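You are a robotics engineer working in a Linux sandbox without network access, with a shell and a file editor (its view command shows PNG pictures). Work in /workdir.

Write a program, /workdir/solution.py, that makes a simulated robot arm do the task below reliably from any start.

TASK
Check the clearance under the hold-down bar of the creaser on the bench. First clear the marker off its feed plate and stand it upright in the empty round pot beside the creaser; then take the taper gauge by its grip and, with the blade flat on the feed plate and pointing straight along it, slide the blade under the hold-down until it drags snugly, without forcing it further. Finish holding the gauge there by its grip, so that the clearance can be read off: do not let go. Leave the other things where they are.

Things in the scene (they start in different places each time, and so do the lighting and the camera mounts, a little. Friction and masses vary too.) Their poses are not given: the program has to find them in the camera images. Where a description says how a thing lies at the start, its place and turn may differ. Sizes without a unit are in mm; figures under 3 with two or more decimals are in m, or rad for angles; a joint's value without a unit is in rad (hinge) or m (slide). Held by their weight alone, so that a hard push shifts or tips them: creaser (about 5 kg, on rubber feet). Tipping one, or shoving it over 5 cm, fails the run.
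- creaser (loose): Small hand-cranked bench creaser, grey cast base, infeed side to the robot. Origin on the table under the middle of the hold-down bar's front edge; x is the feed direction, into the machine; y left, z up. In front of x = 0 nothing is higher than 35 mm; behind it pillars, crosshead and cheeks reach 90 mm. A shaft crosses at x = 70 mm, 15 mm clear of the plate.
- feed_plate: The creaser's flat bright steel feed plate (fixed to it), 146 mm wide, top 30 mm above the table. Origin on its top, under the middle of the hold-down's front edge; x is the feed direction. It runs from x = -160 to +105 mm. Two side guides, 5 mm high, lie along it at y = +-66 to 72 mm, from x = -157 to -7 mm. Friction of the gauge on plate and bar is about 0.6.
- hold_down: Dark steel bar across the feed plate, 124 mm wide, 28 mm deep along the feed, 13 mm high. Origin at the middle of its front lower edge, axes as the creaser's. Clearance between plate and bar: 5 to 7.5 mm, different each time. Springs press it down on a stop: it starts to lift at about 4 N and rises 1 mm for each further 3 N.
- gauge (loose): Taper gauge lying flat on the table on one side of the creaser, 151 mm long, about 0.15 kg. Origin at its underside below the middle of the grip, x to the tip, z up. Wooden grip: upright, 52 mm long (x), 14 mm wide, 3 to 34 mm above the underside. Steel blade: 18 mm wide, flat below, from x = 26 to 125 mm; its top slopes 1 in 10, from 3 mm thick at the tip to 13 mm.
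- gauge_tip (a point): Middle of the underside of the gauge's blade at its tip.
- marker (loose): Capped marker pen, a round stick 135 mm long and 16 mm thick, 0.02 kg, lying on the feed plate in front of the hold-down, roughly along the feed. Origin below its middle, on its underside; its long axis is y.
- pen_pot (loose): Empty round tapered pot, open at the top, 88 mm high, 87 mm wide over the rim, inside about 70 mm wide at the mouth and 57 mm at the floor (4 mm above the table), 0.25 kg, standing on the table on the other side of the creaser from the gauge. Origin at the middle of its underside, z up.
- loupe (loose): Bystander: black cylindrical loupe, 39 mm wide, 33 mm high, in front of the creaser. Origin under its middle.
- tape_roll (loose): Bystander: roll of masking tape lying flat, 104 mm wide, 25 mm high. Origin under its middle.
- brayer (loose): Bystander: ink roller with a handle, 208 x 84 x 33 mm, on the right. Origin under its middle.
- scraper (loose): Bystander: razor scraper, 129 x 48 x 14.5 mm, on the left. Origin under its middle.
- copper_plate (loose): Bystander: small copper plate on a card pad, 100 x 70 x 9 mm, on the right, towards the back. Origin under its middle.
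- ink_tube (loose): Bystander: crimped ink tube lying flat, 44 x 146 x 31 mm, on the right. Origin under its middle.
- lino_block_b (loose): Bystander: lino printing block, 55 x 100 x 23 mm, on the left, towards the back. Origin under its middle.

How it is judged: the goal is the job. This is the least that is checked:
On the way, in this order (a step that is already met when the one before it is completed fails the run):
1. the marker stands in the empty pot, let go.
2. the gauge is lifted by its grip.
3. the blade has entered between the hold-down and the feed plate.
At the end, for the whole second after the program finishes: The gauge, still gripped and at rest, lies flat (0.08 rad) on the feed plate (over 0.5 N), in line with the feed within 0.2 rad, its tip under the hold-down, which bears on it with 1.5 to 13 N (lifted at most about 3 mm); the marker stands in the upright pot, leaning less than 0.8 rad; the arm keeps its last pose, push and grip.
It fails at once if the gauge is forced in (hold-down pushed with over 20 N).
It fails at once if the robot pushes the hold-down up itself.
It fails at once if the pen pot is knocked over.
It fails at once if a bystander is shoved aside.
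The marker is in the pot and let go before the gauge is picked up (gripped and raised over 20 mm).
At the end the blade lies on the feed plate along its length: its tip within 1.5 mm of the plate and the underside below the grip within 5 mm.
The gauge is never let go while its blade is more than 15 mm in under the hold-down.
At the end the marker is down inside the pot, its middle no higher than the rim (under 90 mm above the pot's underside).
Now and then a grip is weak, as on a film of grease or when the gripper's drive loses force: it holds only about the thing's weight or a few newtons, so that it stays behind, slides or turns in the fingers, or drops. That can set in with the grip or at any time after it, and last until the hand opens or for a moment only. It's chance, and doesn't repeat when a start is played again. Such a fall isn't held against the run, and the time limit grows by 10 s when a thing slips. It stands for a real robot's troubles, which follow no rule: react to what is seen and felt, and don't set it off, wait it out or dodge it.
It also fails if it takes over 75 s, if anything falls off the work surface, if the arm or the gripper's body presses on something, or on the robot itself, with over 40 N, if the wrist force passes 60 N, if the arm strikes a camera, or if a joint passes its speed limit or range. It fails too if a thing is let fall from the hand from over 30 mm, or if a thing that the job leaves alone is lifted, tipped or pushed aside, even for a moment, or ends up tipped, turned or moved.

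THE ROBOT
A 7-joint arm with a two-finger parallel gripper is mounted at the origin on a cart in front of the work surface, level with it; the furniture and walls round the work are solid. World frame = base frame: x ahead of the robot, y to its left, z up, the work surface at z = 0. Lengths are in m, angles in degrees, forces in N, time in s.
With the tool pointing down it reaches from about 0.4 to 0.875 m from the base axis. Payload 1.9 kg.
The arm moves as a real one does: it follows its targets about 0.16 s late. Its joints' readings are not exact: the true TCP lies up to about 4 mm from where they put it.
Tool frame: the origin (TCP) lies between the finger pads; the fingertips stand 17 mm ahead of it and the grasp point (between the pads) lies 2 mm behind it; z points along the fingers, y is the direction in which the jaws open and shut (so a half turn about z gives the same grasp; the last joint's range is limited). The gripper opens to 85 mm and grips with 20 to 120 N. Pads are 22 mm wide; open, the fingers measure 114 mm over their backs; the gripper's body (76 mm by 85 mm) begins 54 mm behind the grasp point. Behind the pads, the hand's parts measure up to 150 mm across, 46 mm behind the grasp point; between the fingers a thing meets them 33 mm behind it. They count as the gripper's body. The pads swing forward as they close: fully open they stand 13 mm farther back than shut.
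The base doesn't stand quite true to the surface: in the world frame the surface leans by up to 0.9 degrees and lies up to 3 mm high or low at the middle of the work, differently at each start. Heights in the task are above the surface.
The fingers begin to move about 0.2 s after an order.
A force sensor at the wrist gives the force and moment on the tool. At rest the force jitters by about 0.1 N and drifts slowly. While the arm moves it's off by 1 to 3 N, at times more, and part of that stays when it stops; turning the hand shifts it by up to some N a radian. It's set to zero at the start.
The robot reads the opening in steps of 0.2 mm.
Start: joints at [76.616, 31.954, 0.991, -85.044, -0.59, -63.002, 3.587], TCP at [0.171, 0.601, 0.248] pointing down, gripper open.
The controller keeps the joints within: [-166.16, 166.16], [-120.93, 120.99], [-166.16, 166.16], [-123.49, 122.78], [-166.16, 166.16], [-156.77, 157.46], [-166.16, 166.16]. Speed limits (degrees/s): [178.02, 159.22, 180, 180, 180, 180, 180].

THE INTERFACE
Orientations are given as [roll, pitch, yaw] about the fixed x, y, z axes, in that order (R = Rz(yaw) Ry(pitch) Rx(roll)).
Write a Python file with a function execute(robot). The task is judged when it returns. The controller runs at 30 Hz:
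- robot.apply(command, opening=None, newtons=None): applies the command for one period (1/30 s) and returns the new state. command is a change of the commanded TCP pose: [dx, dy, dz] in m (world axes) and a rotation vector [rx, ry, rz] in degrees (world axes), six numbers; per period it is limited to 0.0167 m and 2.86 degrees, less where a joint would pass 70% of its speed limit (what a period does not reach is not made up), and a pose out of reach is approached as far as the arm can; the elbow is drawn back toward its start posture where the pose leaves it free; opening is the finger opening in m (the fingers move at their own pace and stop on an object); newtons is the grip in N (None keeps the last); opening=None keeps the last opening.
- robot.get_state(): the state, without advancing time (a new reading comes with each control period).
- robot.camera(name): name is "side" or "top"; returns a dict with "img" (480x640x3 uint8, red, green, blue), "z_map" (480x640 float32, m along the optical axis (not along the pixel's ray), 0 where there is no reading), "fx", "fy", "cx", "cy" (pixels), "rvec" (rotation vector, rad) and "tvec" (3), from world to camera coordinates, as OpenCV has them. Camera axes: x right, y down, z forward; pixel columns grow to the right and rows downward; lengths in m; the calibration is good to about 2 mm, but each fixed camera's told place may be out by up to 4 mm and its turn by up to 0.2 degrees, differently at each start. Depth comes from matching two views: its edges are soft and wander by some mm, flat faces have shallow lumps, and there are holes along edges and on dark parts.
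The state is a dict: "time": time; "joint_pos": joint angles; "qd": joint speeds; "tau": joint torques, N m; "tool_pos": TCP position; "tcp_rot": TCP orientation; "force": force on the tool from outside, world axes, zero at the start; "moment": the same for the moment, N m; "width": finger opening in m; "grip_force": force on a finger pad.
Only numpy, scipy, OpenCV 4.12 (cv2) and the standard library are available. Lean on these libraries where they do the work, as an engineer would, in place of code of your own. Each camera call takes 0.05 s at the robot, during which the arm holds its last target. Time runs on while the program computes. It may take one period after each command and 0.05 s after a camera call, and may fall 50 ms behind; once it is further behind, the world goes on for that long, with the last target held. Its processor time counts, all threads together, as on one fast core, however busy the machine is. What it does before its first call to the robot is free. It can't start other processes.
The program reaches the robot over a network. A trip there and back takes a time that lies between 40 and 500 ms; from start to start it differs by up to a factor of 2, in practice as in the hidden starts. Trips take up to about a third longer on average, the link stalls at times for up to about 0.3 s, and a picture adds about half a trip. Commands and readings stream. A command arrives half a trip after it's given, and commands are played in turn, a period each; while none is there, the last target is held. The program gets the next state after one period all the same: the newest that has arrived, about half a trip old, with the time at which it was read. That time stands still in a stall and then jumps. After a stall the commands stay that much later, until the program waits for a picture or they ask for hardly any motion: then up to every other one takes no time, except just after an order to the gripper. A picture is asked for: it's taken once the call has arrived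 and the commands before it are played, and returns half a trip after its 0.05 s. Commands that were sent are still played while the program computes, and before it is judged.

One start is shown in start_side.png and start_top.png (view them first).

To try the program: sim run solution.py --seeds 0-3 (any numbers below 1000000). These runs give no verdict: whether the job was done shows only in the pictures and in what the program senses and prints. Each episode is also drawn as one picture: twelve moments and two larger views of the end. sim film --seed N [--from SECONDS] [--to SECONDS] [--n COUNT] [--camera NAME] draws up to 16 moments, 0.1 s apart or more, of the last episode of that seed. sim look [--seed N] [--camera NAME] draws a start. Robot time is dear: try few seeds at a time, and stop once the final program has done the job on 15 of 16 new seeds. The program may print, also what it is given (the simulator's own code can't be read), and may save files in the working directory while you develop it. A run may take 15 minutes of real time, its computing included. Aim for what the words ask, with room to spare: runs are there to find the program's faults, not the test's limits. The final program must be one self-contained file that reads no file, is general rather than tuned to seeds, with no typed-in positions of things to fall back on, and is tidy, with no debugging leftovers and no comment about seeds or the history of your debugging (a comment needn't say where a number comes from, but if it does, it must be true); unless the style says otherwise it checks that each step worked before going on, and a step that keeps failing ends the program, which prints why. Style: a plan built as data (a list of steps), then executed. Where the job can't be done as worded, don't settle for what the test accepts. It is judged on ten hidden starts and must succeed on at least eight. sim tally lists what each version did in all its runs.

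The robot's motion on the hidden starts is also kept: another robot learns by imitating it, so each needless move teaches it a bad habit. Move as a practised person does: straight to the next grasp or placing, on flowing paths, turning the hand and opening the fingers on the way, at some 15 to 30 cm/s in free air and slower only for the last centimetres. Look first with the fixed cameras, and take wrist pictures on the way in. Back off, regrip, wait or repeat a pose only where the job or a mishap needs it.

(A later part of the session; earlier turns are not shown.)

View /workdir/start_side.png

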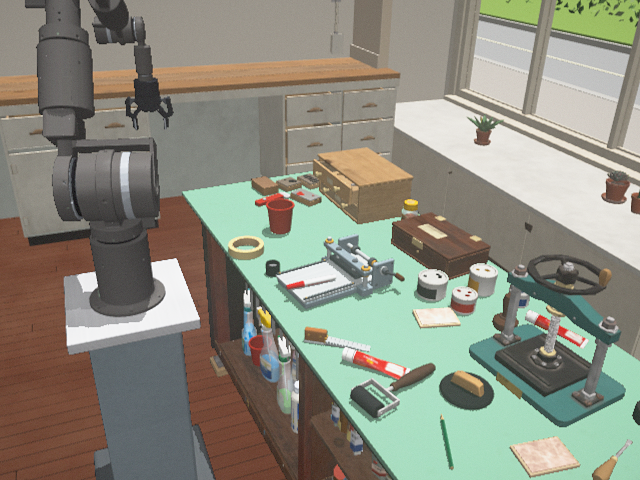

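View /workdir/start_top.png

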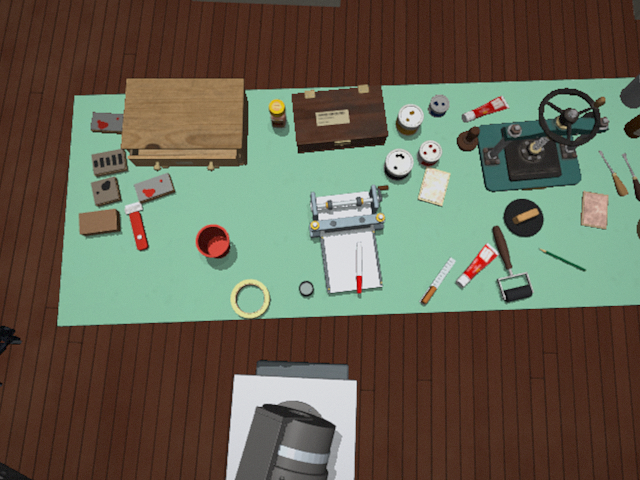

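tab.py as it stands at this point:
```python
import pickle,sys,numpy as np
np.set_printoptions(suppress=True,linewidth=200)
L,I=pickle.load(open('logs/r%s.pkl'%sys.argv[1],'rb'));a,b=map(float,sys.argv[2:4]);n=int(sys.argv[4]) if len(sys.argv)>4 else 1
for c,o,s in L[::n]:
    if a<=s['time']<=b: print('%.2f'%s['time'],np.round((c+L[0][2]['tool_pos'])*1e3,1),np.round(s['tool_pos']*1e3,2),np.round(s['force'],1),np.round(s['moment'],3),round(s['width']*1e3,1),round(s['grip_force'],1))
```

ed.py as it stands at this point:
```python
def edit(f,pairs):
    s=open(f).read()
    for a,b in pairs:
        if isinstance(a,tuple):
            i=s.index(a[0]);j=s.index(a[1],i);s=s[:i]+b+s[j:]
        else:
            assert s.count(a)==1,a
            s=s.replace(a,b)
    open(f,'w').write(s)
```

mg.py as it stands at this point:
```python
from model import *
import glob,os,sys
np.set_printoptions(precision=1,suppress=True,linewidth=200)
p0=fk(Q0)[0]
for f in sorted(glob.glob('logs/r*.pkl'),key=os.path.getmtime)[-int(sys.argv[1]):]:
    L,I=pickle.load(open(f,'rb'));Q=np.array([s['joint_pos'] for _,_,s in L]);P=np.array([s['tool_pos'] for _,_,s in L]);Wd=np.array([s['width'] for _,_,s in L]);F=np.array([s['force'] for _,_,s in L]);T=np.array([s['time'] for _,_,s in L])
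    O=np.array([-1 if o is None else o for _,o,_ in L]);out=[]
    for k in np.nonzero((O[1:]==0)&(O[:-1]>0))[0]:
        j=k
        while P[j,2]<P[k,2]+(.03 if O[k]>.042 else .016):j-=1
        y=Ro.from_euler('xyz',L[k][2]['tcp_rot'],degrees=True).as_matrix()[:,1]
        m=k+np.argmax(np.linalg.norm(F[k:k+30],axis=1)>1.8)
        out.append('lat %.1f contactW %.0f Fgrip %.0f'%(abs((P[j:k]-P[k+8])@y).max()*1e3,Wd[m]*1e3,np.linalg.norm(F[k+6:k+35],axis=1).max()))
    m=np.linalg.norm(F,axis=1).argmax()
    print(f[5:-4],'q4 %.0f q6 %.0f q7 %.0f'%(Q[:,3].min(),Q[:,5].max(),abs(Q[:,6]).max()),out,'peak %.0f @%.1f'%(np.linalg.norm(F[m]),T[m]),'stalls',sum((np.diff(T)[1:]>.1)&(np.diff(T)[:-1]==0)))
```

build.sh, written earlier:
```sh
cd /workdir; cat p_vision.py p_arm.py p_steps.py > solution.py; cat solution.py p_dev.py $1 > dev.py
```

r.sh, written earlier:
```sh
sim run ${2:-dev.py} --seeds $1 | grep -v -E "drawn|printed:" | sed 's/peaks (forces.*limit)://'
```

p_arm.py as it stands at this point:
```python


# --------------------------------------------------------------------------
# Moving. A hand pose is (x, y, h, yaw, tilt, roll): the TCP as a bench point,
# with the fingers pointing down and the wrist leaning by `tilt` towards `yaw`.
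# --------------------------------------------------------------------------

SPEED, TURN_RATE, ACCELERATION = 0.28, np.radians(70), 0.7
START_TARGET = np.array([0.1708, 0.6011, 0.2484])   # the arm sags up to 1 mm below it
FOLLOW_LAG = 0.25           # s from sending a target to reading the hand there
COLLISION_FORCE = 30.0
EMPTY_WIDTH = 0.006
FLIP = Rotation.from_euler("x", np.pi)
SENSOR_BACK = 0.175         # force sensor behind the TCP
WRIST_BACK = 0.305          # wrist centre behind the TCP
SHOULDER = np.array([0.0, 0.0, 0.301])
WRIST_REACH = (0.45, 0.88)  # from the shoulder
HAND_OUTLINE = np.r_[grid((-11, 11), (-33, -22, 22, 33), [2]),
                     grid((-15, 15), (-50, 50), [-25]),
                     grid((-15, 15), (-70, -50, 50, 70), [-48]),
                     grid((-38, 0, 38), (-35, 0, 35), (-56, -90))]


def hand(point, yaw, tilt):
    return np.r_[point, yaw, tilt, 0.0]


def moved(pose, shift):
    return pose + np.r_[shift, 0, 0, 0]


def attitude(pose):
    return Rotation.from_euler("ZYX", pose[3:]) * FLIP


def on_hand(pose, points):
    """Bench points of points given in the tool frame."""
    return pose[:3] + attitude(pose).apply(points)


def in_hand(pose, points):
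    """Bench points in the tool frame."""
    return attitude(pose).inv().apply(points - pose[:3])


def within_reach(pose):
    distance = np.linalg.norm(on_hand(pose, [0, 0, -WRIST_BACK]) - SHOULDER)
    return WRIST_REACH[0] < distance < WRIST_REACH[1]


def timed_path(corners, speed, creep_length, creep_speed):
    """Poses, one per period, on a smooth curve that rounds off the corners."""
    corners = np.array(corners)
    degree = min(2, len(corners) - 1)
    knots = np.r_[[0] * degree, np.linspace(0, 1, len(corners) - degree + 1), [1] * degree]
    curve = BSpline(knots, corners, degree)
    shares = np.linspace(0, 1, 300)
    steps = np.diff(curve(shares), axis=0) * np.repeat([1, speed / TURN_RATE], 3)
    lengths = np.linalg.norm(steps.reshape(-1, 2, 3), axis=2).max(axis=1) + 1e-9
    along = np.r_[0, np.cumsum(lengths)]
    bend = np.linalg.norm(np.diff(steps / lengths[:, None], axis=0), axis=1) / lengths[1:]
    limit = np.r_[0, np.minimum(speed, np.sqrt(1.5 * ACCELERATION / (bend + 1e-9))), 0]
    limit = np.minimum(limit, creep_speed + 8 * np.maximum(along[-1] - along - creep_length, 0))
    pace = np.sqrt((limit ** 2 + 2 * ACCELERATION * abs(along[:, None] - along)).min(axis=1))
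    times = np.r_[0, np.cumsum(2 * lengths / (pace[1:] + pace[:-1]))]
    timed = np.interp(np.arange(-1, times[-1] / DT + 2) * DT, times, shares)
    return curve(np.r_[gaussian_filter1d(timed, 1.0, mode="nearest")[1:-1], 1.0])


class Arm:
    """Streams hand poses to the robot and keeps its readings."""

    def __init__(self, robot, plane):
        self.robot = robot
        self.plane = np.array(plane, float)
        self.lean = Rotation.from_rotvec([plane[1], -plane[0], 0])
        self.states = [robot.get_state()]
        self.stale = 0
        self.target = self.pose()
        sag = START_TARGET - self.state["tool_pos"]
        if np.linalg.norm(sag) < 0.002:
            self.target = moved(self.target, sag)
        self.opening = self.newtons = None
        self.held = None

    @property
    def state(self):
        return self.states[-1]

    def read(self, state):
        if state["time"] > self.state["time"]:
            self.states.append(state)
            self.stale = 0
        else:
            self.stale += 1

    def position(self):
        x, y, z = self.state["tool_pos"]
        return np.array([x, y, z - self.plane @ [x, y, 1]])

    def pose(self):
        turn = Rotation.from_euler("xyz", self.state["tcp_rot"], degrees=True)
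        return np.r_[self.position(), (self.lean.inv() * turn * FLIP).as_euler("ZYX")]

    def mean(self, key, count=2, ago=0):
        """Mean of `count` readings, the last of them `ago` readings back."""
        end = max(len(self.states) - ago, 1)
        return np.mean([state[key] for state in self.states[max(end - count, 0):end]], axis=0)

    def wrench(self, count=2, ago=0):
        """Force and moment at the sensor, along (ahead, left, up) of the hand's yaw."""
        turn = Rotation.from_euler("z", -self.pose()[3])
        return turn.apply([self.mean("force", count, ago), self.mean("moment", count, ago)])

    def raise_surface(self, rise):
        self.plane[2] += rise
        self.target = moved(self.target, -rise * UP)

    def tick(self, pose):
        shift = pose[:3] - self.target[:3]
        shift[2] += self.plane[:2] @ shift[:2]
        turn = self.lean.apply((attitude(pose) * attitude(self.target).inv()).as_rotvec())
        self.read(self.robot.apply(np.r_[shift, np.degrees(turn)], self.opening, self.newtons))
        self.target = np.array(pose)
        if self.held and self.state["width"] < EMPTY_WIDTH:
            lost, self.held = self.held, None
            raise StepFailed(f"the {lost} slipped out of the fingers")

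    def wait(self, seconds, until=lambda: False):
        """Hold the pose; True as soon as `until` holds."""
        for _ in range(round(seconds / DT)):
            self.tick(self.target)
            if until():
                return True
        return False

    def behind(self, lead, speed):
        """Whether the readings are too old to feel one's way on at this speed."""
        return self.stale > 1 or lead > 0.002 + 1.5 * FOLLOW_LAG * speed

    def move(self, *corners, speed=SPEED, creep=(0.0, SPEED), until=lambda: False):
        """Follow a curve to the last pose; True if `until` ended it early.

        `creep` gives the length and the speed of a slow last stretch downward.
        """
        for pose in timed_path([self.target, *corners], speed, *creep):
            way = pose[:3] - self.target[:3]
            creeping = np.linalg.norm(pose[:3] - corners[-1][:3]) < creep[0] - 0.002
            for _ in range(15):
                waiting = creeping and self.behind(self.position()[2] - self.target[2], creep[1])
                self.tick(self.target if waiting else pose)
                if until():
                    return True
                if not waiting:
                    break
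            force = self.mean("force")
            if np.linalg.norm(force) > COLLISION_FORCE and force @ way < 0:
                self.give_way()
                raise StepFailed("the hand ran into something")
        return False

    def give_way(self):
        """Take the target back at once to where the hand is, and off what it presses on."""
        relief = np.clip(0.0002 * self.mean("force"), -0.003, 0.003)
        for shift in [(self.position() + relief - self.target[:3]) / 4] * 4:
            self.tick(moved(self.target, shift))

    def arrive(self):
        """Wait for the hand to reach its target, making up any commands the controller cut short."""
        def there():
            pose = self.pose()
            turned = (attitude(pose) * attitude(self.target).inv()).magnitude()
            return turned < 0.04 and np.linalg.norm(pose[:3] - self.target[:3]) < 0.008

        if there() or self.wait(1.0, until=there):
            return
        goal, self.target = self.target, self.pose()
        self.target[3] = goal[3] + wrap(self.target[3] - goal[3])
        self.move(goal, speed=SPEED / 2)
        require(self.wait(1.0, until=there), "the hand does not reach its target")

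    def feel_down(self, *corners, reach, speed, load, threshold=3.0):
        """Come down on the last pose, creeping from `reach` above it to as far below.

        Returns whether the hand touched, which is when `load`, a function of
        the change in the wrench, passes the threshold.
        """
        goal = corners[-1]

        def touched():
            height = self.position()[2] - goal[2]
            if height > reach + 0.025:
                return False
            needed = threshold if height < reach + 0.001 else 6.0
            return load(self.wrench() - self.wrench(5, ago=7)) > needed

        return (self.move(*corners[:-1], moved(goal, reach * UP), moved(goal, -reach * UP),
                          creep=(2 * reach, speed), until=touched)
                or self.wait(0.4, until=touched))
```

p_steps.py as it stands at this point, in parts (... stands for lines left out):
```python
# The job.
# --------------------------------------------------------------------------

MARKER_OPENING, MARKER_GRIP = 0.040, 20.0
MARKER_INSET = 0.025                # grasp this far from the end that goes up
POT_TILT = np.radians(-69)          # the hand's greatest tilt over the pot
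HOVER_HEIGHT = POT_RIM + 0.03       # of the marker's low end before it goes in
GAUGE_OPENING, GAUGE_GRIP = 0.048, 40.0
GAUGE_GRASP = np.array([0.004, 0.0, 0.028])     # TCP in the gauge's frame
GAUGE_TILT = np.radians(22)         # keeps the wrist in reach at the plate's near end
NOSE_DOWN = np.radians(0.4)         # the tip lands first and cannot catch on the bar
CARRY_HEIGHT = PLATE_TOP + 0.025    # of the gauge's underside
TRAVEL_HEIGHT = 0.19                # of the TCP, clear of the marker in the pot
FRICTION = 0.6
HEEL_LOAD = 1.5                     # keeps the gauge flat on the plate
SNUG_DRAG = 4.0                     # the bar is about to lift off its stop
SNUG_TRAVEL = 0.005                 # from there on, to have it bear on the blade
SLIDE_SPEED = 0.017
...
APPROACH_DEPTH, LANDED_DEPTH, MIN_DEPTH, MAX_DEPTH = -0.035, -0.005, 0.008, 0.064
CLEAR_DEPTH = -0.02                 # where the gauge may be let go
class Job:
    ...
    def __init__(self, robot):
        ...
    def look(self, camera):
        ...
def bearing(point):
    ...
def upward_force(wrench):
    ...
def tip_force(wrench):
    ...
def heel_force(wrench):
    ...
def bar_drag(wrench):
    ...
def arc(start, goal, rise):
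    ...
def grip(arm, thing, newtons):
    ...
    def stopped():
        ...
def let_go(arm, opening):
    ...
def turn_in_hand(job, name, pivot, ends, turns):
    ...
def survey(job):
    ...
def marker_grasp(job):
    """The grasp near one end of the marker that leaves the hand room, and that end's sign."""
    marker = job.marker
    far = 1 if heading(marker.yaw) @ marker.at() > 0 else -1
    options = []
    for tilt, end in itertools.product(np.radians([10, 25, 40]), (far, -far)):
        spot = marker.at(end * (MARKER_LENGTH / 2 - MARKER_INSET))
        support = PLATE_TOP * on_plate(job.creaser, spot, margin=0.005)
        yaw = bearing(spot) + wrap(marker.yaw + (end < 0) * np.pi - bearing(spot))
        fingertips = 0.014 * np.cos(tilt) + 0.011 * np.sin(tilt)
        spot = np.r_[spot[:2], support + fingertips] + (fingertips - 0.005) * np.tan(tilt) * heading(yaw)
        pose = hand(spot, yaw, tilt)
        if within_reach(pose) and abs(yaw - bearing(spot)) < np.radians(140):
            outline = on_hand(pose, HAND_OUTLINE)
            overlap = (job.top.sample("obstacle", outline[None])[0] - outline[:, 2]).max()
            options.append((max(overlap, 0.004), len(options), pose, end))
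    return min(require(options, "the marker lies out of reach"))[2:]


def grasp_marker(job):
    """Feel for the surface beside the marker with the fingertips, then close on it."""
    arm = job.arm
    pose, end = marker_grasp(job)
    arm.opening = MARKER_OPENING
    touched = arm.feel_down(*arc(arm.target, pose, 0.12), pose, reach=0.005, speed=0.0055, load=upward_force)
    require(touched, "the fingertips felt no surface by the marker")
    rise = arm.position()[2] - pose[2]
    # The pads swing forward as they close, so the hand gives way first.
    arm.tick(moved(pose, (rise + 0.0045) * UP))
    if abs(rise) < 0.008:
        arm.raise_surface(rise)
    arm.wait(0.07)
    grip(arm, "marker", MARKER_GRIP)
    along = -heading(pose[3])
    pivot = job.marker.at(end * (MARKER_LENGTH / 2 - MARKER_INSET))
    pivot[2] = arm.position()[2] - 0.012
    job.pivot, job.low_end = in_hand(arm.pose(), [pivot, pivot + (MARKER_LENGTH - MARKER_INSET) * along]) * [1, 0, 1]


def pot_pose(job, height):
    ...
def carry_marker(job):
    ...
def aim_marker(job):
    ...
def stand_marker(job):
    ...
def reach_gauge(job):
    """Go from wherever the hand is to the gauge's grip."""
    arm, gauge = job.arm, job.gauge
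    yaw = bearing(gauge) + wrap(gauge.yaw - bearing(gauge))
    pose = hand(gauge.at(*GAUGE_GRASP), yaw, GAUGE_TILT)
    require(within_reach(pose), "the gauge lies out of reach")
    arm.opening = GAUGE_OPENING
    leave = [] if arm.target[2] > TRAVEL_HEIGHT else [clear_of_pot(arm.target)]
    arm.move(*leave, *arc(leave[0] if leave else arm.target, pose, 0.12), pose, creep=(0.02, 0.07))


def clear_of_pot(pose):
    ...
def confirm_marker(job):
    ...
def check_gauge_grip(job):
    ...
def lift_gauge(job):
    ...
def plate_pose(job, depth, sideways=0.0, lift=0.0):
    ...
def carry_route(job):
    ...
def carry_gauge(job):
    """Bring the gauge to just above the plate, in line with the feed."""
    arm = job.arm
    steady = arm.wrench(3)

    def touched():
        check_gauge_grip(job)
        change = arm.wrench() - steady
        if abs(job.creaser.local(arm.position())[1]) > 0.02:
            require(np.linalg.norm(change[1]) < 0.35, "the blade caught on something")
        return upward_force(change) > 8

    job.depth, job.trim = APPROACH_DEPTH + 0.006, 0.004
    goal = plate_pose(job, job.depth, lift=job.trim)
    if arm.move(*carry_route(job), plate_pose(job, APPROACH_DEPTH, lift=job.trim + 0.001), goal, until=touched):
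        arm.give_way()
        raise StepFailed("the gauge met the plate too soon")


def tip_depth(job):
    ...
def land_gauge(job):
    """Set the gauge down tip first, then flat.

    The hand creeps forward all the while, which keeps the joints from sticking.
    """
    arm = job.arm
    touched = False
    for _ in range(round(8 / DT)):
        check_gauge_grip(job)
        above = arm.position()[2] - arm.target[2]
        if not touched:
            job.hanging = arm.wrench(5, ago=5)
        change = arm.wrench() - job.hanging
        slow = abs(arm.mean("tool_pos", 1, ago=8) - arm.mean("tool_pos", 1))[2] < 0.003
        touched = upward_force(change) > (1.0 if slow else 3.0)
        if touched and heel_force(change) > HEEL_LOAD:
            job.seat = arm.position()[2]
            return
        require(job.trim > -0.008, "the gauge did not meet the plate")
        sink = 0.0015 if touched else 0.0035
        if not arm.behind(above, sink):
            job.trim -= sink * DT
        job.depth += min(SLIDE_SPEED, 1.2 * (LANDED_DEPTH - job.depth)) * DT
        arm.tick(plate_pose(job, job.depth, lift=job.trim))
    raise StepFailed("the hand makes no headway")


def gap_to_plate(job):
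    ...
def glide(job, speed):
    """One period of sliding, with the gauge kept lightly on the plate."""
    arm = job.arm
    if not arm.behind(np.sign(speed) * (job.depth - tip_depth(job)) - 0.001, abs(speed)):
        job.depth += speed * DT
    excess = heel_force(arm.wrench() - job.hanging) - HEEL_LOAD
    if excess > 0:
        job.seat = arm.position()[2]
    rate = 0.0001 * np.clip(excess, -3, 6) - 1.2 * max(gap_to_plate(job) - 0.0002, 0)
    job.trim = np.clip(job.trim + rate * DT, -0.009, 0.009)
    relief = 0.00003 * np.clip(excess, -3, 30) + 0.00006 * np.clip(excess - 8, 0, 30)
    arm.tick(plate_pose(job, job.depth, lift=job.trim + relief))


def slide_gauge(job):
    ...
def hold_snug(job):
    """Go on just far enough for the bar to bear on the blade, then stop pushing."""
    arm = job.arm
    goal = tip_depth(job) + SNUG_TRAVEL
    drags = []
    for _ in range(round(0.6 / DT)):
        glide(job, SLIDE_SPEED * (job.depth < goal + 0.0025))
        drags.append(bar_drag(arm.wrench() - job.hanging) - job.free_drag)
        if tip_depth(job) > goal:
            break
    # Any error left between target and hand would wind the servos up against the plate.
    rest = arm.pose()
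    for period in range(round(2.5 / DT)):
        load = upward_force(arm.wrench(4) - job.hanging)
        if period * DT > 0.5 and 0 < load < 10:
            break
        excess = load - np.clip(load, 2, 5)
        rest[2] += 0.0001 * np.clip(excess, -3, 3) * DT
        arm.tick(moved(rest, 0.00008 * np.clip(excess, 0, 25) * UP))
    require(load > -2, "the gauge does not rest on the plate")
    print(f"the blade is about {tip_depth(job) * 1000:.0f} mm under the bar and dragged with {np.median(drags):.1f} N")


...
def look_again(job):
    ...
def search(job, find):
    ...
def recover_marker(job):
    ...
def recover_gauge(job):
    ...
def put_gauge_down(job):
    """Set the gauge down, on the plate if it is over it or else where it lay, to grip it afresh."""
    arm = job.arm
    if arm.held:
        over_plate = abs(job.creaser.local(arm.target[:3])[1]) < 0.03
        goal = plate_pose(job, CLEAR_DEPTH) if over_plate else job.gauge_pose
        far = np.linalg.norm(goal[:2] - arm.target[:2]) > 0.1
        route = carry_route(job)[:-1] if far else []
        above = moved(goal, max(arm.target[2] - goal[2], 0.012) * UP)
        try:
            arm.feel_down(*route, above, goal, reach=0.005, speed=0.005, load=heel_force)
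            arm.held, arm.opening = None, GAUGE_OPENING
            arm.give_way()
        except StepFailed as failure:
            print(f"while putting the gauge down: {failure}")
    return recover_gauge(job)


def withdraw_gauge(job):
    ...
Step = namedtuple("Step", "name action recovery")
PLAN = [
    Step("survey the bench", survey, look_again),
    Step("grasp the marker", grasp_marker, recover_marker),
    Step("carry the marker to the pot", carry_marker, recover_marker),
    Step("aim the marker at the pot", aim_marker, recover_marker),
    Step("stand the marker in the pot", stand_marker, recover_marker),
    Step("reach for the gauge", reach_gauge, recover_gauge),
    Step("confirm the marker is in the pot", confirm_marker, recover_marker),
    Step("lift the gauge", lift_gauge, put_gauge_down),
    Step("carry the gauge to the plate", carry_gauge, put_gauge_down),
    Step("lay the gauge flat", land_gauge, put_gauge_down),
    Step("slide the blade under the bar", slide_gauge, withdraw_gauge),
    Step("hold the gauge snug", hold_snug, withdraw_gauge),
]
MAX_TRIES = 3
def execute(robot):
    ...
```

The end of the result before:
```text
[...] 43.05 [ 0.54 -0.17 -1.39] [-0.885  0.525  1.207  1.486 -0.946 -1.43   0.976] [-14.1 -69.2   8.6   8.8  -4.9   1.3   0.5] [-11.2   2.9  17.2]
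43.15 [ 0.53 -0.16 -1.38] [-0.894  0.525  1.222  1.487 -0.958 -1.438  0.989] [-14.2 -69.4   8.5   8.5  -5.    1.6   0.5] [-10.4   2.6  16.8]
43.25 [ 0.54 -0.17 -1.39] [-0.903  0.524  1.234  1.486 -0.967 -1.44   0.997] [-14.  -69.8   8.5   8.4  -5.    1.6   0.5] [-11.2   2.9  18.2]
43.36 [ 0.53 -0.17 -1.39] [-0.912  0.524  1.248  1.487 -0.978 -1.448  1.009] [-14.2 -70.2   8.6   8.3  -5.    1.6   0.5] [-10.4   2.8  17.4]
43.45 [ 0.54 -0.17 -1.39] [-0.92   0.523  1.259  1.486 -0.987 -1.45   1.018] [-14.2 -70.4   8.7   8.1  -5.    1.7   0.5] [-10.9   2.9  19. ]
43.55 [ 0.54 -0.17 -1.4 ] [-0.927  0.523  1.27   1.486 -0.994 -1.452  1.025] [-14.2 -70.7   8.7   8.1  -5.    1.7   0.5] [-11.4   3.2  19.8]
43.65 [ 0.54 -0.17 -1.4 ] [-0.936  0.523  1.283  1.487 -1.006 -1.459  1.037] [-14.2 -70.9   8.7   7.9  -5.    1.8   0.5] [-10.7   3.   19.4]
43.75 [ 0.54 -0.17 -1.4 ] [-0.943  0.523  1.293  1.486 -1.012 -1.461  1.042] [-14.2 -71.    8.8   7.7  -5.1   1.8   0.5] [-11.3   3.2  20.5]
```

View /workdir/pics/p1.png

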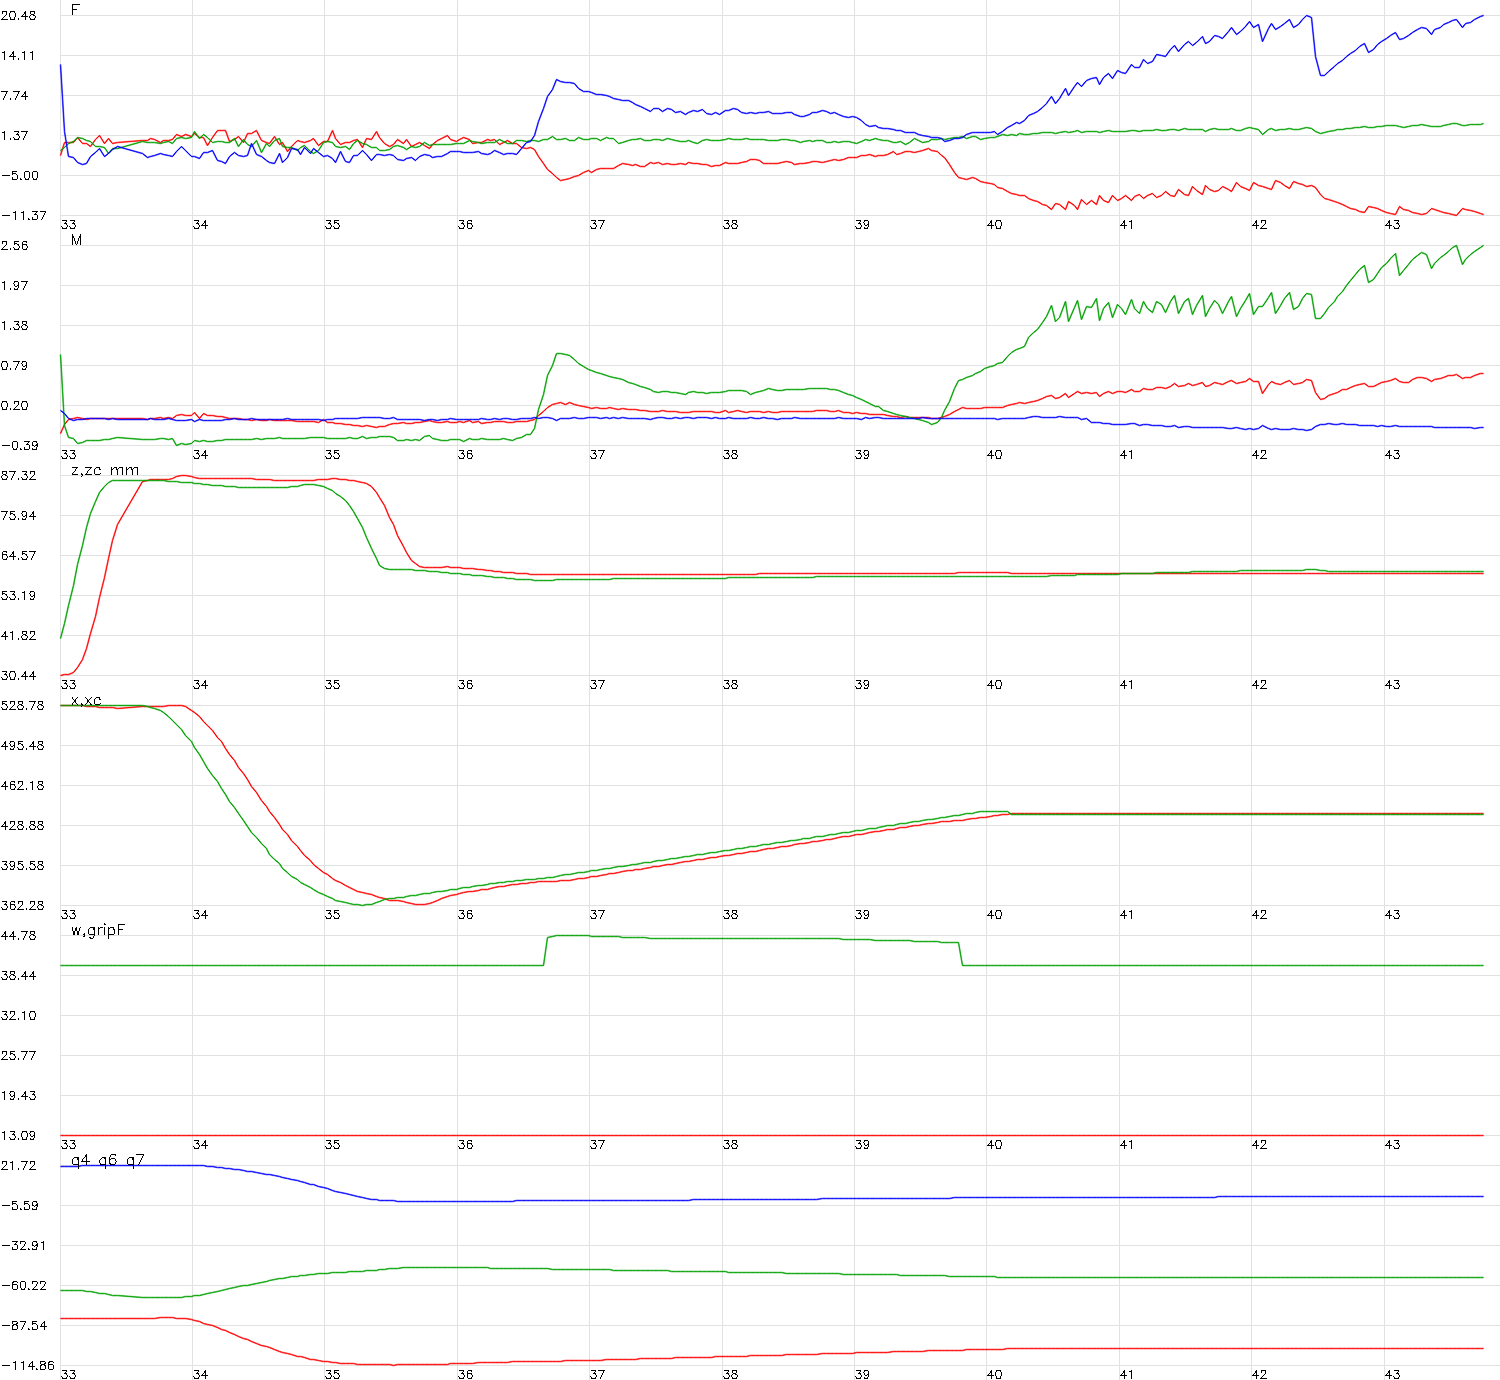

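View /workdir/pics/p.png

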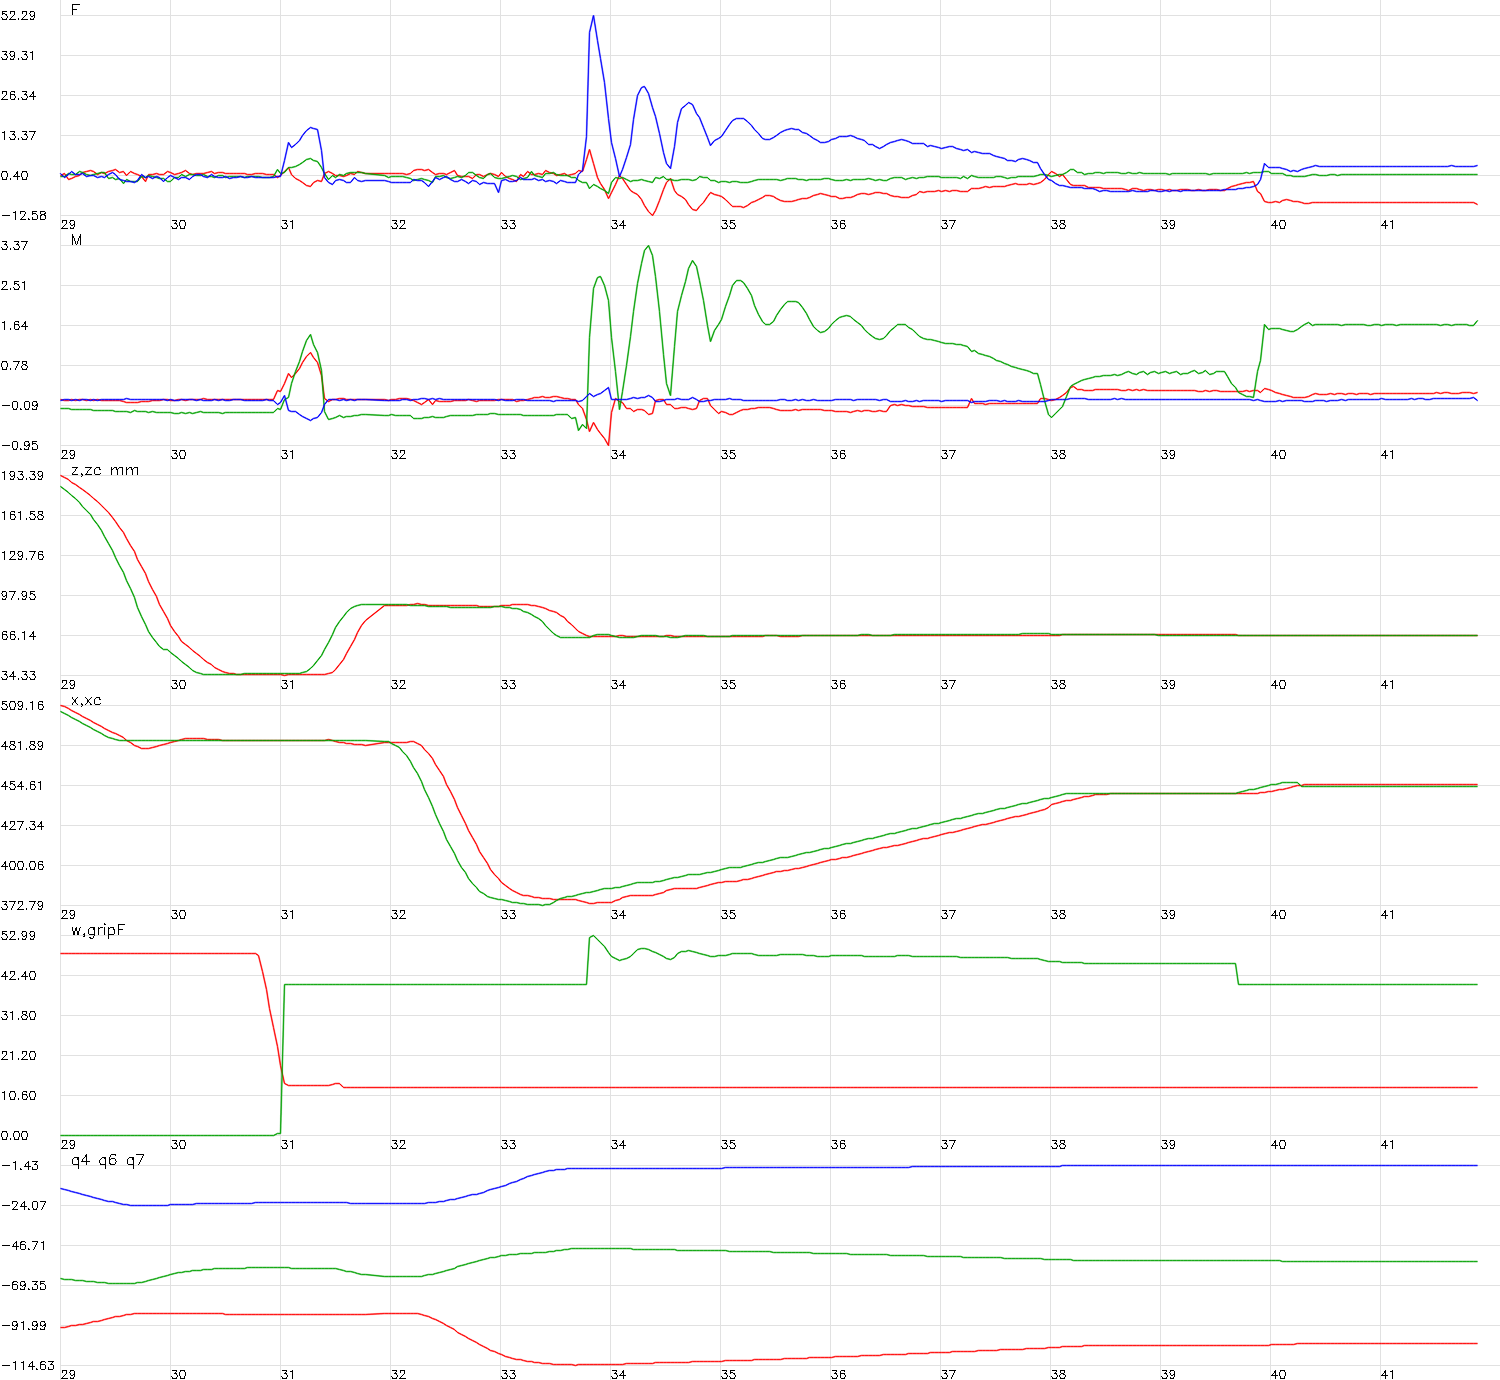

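```bash
cd /workdir; python3 - <<'E'
import pickle,numpy as np
for r in('2870975','2857101','2876747'):
    L,I=pickle.load(open('logs/r%s.pkl'%r,'rb'));F=np.array([np.linalg.norm(s['force']) for _,_,s in L]);print(r,[(round(L[k][2]['time'],2),int(F[k])) for k in range(1,len(F)-1) if F[k]>18 and F[k]==F[max(k-15,0):k+15].max()])
E
python3 tab.py 2870975 5.1 6.1; python3 tab.py 2876747 31 31.7
```

```text
2870975 [(5.63, 62), (32.93, 24), (42.42, 21)]
2857101 [(4.54, 36), (13.49, 22)]
2876747 [(5.28, 21), (18.72, 18), (33.85, 52)]
5.10 [474.1 -90.   45.2] [474.21 -89.59  48.44] [ 0.1  0.1 -0.1] [-0.016 -0.096 -0.003] 40.0 0.0
5.14 [474.1 -90.   45. ] [474.16 -89.62  48.13] [ 0.1 -0.1  0. ] [-0.013 -0.105 -0.   ] 40.0 0.0
5.17 [474.1 -90.   44.8] [474.13 -89.63  47.94] [-0.1 -0.   0.1] [-0.012 -0.101 -0.008] 40.0 0.0
5.21 [474.1 -90.   44.6] [474.08 -89.65  47.63] [ 0.5 -0.3 -0.1] [-0.011 -0.096 -0.004] 40.0 0.0
5.23 [474.1 -90.   44.5] [474.05 -89.66  47.45] [ 0.4 -0.2 -0.1] [-0.014 -0.101 -0.007] 40.0 0.0
5.27 [474.1 -90.   44.3] [474.02 -89.67  47.22] [ 0.4 -0.1  1. ] [-0.006 -0.101 -0.016] 40.0 0.6
5.30 [474.1 -90.   44.1] [474.03 -89.69  47.04] [0.6 0.6 5.9] [ 0.112  0.005 -0.014] 40.0 3.0
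5.34 [474.1 -90.   50.5] [474.04 -89.71  46.88] [ 0.6  1.3 12.9] [ 0.294  0.173 -0.043] 40.0 6.4
5.37 [474.1 -90.   50.5] [474.04 -89.72  46.79] [ 0.3  1.8 17. ] [ 0.397  0.282 -0.061] 40.0 8.4
5.40 [474.1 -90.   50.5] [474.04 -89.73  46.69] [ 0.   2.6 22.4] [ 0.548  0.456 -0.079] 40.0 11.2
5.43 [474.1 -90.   50.5] [474.05 -89.75  46.6 ] [-0.2  3.2 28. ] [ 0.697  0.631 -0.087] 40.0 14.1
5.47 [474.1 -90.   50.5] [474.06 -89.76  46.49] [-0.3  4.  35.4] [ 0.891  0.834 -0.118] 40.0 17.7
5.50 [474.1 -90.   50.5] [474.06 -89.77  46.42] [-0.3  4.5 39.9] [ 1.008  0.984 -0.13 ] 40.0 20.0
5.53 [474.1 -90.   50.5] [474.07 -89.78  46.34] [-0.8  5.3 46.1] [ 1.171  1.181 -0.157] 40.0 23.1
5.57 [474.1 -90.   50.5] [474.07 -89.79  46.26] [-0.9  6.  52.4] [ 1.345  1.396 -0.169] 40.0 26.2
5.61 [474.1 -90.   50.5] [474.08 -89.8   46.16] [-1.5  6.9 60.2] [ 1.555  1.675 -0.205] 40.0 30.1
5.63 [474.1 -90.   50.5] [474.09 -89.81  46.12] [-2.2  7.5 61.9] [ 1.669  1.832 -0.216] 40.0 31.1
5.67 [474.1 -90.   50.5] [474.11 -89.79  46.25] [-2.5  6.  45.5] [ 1.364  1.549 -0.164] 40.0 22.9
5.70 [474.1 -90.   50.5] [474.09 -89.75  46.59] [ 0.1  2.8 22.6] [ 0.689  0.533 -0.094] 40.0 11.3
5.73 [474.1 -90.   50.5] [474.02 -89.7   46.98] [2.  0.5 6.7] [ 0.186 -0.218 -0.035] 40.0 3.4
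5.77 [474.1 -90.   50.5] [473.9  -89.66  47.31] [ 0.6 -0.2  0.2] [-0.009 -0.12  -0.014] 40.0 0.1
5.81 [474.1 -90.   50.5] [473.69 -89.68  47.59] [ 0.3  0.1 -0. ] [-0.005 -0.102 -0.009] 40.0 0.0
5.83 [474.1 -90.   50.5] [473.61 -89.71  47.73] [ 0.1  0.1 -0.1] [-0.019 -0.094 -0.016] 40.0 0.0
5.87 [474.1 -90.   50.5] [473.6  -89.77  47.96] [ 0.2  0.2 -0.2] [-0.017 -0.102 -0.004] 40.0 0.0
5.90 [474.1 -90.   50.5] [473.68 -89.84  48.24] [ 0.1  0.4 -0.4] [-0.015 -0.114 -0.008] 38.5 0.0
5.93 [474.1 -90.   50.5] [473.81 -89.9   48.58] [ 0.2  0.  -0.1] [-0.012 -0.103 -0.001] 34.0 0.0
5.97 [474.1 -90.   50.5] [474.   -89.95  49.04] [ 0.1 -0.2 -0.1] [-0.011 -0.11  -0.006] 28.0 0.0
6.00 [474.1 -90.   50.5] [474.11 -89.97  49.32] [ 0.1  0.2 -0.1] [-0.015 -0.099 -0.017] 24.3 0.0
6.03 [474.1 -90.   50.5] [474.25 -89.98  49.68] [ 0.3  0.5 -0.4] [-0.032 -0.103  0.001] 19.3 0.0
6.08 [474.1 -90.   50.5] [474.4  -89.99  50.08] [ 0.3 -0.6 -0.2] [-0.045 -0.141 -0.006] 13.1 9.3
6.10 [474.1 -90.   50.5] [474.47 -89.96  50.28] [ 0.   0.4 -0.3] [-0.019 -0.128 -0.01 ] 12.3 22.5
31.01 [ 484.8 -318.8   35.4] [ 484.81 -318.41   34.38] [ 0.4  1.  -0. ] [ 0.203 -0.175 -0.041] 18.5 0.4
31.04 [ 484.8 -318.8   35.4] [ 484.81 -318.3    34.33] [1.7 1.1 5.1] [0.37  0.043 0.12 ] 13.7 40.0
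31.07 [ 484.8 -318.8   35.4] [ 484.85 -318.48   34.38] [ 2.9  2.9 10.9] [ 0.592  0.084 -0.204] 13.1 40.0
31.11 [ 484.8 -318.8   35.4] [ 484.86 -318.47   34.38] [0.4 2.7 9.5] [ 0.517  0.379 -0.217] 13.1 40.0
31.14 [ 484.8 -318.8   35.4] [ 484.87 -318.47   34.38] [-0.6  3.3 10.1] [ 0.59   0.642 -0.228] 13.1 40.0
31.18 [ 484.8 -318.8   35.6] [ 484.87 -318.48   34.37] [-1.5  3.9 11.5] [ 0.706  0.855 -0.284] 13.1 40.0
31.21 [ 484.8 -318.8   36.2] [ 484.88 -318.49   34.37] [-2.2  4.6 13.1] [ 0.841  1.063 -0.341] 13.1 40.0
31.24 [ 484.8 -318.8   37.4] [ 484.88 -318.5    34.36] [-3.   5.3 14.8] [ 0.963  1.3   -0.386] 13.1 40.0
31.27 [ 484.8 -318.8   39.3] [ 484.89 -318.5    34.36] [-3.2  5.8 15.9] [ 1.049  1.431 -0.416] 13.1 40.0
31.31 [ 484.8 -318.8   42.1] [ 484.88 -318.5    34.36] [-2.2  5.2 15.4] [ 0.936  1.217 -0.382] 13.1 40.0
31.34 [ 484.8 -318.8   45.6] [ 484.88 -318.49   34.36] [-1.3  4.7 15. ] [ 0.829  1.048 -0.351] 13.1 40.0
31.38 [ 484.8 -318.8   49.8] [ 484.88 -318.48   34.39] [-1.6  3.   8.4] [ 0.563  0.665 -0.246] 13.1 40.0
31.41 [ 484.8 -318.8   54.9] [ 485.04 -318.53   34.53] [ 0.8  0.8 -0.5] [ 0.059 -0.233 -0.07 ] 13.1 40.0
31.44 [ 484.8 -318.8   60.5] [ 485.32 -318.57   35.13] [ 1.6 -1.  -2.2] [-0.011 -0.401  0.031] 13.1 40.0
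31.48 [ 484.8 -318.8   66.4] [ 485.03 -318.39   36.58] [ 1.   0.2 -2.7] [ 0.038 -0.379  0.03 ] 13.3 40.0
31.51 [ 484.8 -318.8   72. ] [ 484.44 -318.14   39.07] [ 0.3 -0.4 -1.3] [ 0.037 -0.353  0.028] 13.7 40.0
31.54 [ 484.8 -318.8   76.9] [ 483.91 -317.97   42.49] [ 0.1  0.5 -1. ] [ 0.046 -0.316  0.021] 13.7 40.0
31.57 [ 484.8 -318.8   81. ] [ 483.54 -317.87   46.75] [-0.1  0.2 -1.3] [ 0.047 -0.345  0.024] 12.7 40.0
31.61 [ 484.8 -318.8   84.4] [ 483.17 -317.8    51.76] [ 0.1  0.9 -2. ] [ 0.038 -0.336  0.014] 12.7 40.0
31.64 [ 484.8 -318.8   87. ] [ 482.83 -317.76   57.25] [ 0.8  1.1 -1.9] [ 0.036 -0.327  0.027] 12.7 40.0
31.68 [ 484.8 -318.8   88.8] [ 482.53 -317.7    62.89] [ 0.7  1.2 -0.6] [ 0.042 -0.31   0.023] 12.7 40.0
```

```bash
cd /workdir; python3 - <<'E'
from ed import edit
edit('p_arm.py',[
("threshold=3.0","threshold=2.0"),
('''        """Whether the readings are too old to feel one's way on at this speed."""
        return self.stale > 1 or lead > 0.002 + 1.5 * FOLLOW_LAG * speed''','''        """Whether the link is lagging too much to feel one's way on at this speed.

        `lead` is how far the target is ahead of the hand.
        """
        return self.stale > 1 or lead > 0.0008 + FOLLOW_LAG * speed'''),
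(("            creeping = ","                self.tick(self.target if"),'''            creeping = np.linalg.norm(pose[:3] - corners[-1][:3]) < creep[0]
            for waited in itertools.count():
                waiting = (creeping and waited < (15 if self.stale else 4)
                           and self.behind(self.position()[2] - self.target[2], creep[1]))
'''),
])
edit('p_steps.py',[
("reach=0.005, speed=0.0055","reach=0.0045, speed=0.004"),
("0.014 * np.cos","0.0145 * np.cos"),
("GAUGE_GRIP = 0.048, 40.0","GAUGE_GRIP = 0.048, 28.0"),
("pose, creep=(0.02, 0.07))","pose, creep=(0.015, 0.08))"),
('''    if arm.move(*carry_route(job), plate_pose(job, APPROACH_DEPTH, lift=job.trim + 0.001), goal, until=touched):
        arm.give_way()
        raise StepFailed("the gauge met the plate too soon")
''','''    corner = plate_pose(job, APPROACH_DEPTH, lift=job.trim + 0.001)
    if arm.move(*carry_route(job), corner, goal, creep=(0.008, 0.02), until=touched):
        arm.give_way()
        slid = arm.position()[2] - PLATE_TOP - job.grip_height
        require(slid < 0.012, "the gauge has slid down in the fingers")
        job.grip_height += slid
        arm.move(plate_pose(job, job.depth, lift=job.trim))
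        arm.wait(0.4)
'''),
("if not arm.behind(above, sink):","if not arm.behind(above - 0.001, sink):"),
("(job.depth - tip_depth(job)) - 0.001, abs","(job.depth - tip_depth(job)) - 0.004, abs"),
("0.00006 * np.clip(excess - 8","0.00003 * np.clip(excess - 8"),
("if period * DT > 0.5 and 0 < load < 10:","if period * DT > 0.5 and load > 0:"),
('''        excess = load - np.clip(load, 2, 5)
        rest[2] += 0.0001 * np.clip(excess, -3, 3) * DT
        arm.tick(moved(rest, 0.00008 * np.clip(excess, 0, 25) * UP))
''','''        rest[2] += 0.0002 * np.clip(load - np.clip(load, 2, 4), -2, 6) * DT
        arm.tick(rest)
'''),
("reach=0.005, speed=0.005, load=heel_force","reach=0.005, speed=0.004, load=heel_force"),
])
E
sh build.sh; sh r.sh 18-21; python3 mg.py 4
```

```text
seed 18: ran (27.66 s, 0.29 s of it while the program computed)
   {'wrist_N': 19.35, 'joint_speed': 0.41}
    [ 0.516 -0.102  0.    -0.167] [ 0.457 -0.327  0.     0.97 ] [ 0.43  -0.084  0.03  -0.132] [0.528 0.236 0.    0.014]
    rise 1.0 w 12.3
    trim 2.6
    the blade is about 44 mm under the bar and dragged with 5.5 N
    done: the gauge is held snug under the hold-down
    after: drag 6.0 up 2.6 heel 1.3
    log 3041726 | survey 0.0, grasp_marker 0.4, carry_marker 6.9, aim_marker 10.2, stand_marker 10.7, reach_gauge 12.2, confirm_marker 16.0, lift_gauge 16.2, carry_gauge 17.6, land_gauge 20.0, slide_gauge 20.4, hold_snug 24.3, end 25.2
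seed 19: ran (24.01 s, 0.2 s of it while the program computed)
   {'wrist_N': 20.15, 'joint_speed': 0.37}
    [ 0.629  0.051  0.    -0.178] [ 0.521 -0.306  0.    -0.251] [ 0.531  0.077  0.03  -0.154] [ 0.468  0.287  0.    -0.447]
    rise 2.7 w 12.3
    trim -0.3
    the blade is about 25 mm under the bar and dragged with 7.0 N
    done: the gauge is held snug under the hold-down
    after: drag 4.0 up 3.4 heel -0.2
    log 3020795 | survey 0.0, grasp_marker 0.4, carry_marker 5.0, aim_marker 8.1, stand_marker 8.3, reach_gauge 9.8, confirm_marker 13.4, lift_gauge 13.6, carry_gauge 15.0, land_gauge 16.9, slide_gauge 18.5, hold_snug 20.5, end 21.5
seed 20: ran (25.72 s, 0.33 s of it while the program computed)
   {'wrist_N': 30.77, 'joint_speed': 0.49}
    [ 0.529 -0.051  0.     0.   ] [0.545 0.214 0.    2.506] [ 0.434 -0.071  0.03   0.237] [ 0.483 -0.313  0.     0.035]
    rise 0.7 w 12.5
    trim 0.3
    the blade is about 42 mm under the bar and dragged with 5.5 N
    done: the gauge is held snug under the hold-down
    after: drag -9.0 up 26.7 heel 22.1
    log 3025333 | survey 0.0, grasp_marker 0.4, carry_marker 6.1, aim_marker 8.7, stand_marker 8.9, reach_gauge 10.9, confirm_marker 14.3, lift_gauge 14.5, carry_gauge 15.9, land_gauge 18.1, slide_gauge 19.2, hold_snug 22.4, end 23.3
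seed 21: ran (39.0 s, 0.25 s of it while the program computed)
   {'wrist_N': 16.38, 'joint_speed': 0.56}
    [ 0.649  0.014 -0.    -0.171] [0.429 0.241 0.    1.068] [ 0.557  0.048  0.03  -0.363] [ 0.477 -0.246  0.     0.112]
    rise -3.4 w 12.5
    lay the gauge flat: the grip on the gauge has gone weak
    trim -0.6
    the blade is about 43 mm under the bar and dragged with 5.6 N
    done: the gauge is held snug under the hold-down
    after: drag 3.8 up 12.5 heel 6.8
    log 3066120 | survey 0.0, grasp_marker 0.4, carry_marker 7.1, aim_marker 10.1, stand_marker 10.3, reach_gauge 12.2, confirm_marker 15.6, lift_gauge 15.7, carry_gauge 17.0, land_gauge 19.2, reach_gauge 26.0, confirm_marker 28.8, lift_gauge 29.0, carry_gauge 30.0, land_gauge 31.2, slide_gauge 32.6, hold_snug 35.7, end 36.5
4 run
r3020795 q4 -107 q6 -48 q7 139 ['lat 1.4 contactW 40 Fgrip 3', 'lat 3.6 contactW 30 Fgrip 4'] peak 22 @4.5 stalls 0
r3025333 q4 -114 q6 -39 q7 135 ['lat 3.0 contactW 40 Fgrip 3', 'lat 1.6 contactW 24 Fgrip 4'] peak 27 @24.4 stalls 0
r3041726 q4 -116 q6 -41 q7 141 ['lat 1.6 contactW 40 Fgrip 20', 'lat 2.2 contactW 24 Fgrip 11'] peak 20 @6.3 stalls 1
r3066120 q4 -111 q6 -47 q7 144 ['lat 1.0 contactW 40 Fgrip 2', 'lat 0.5 contactW 14 Fgrip 4', 'lat 2.1 contactW 24 Fgrip 7'] peak 18 @12.1 stalls 0
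```

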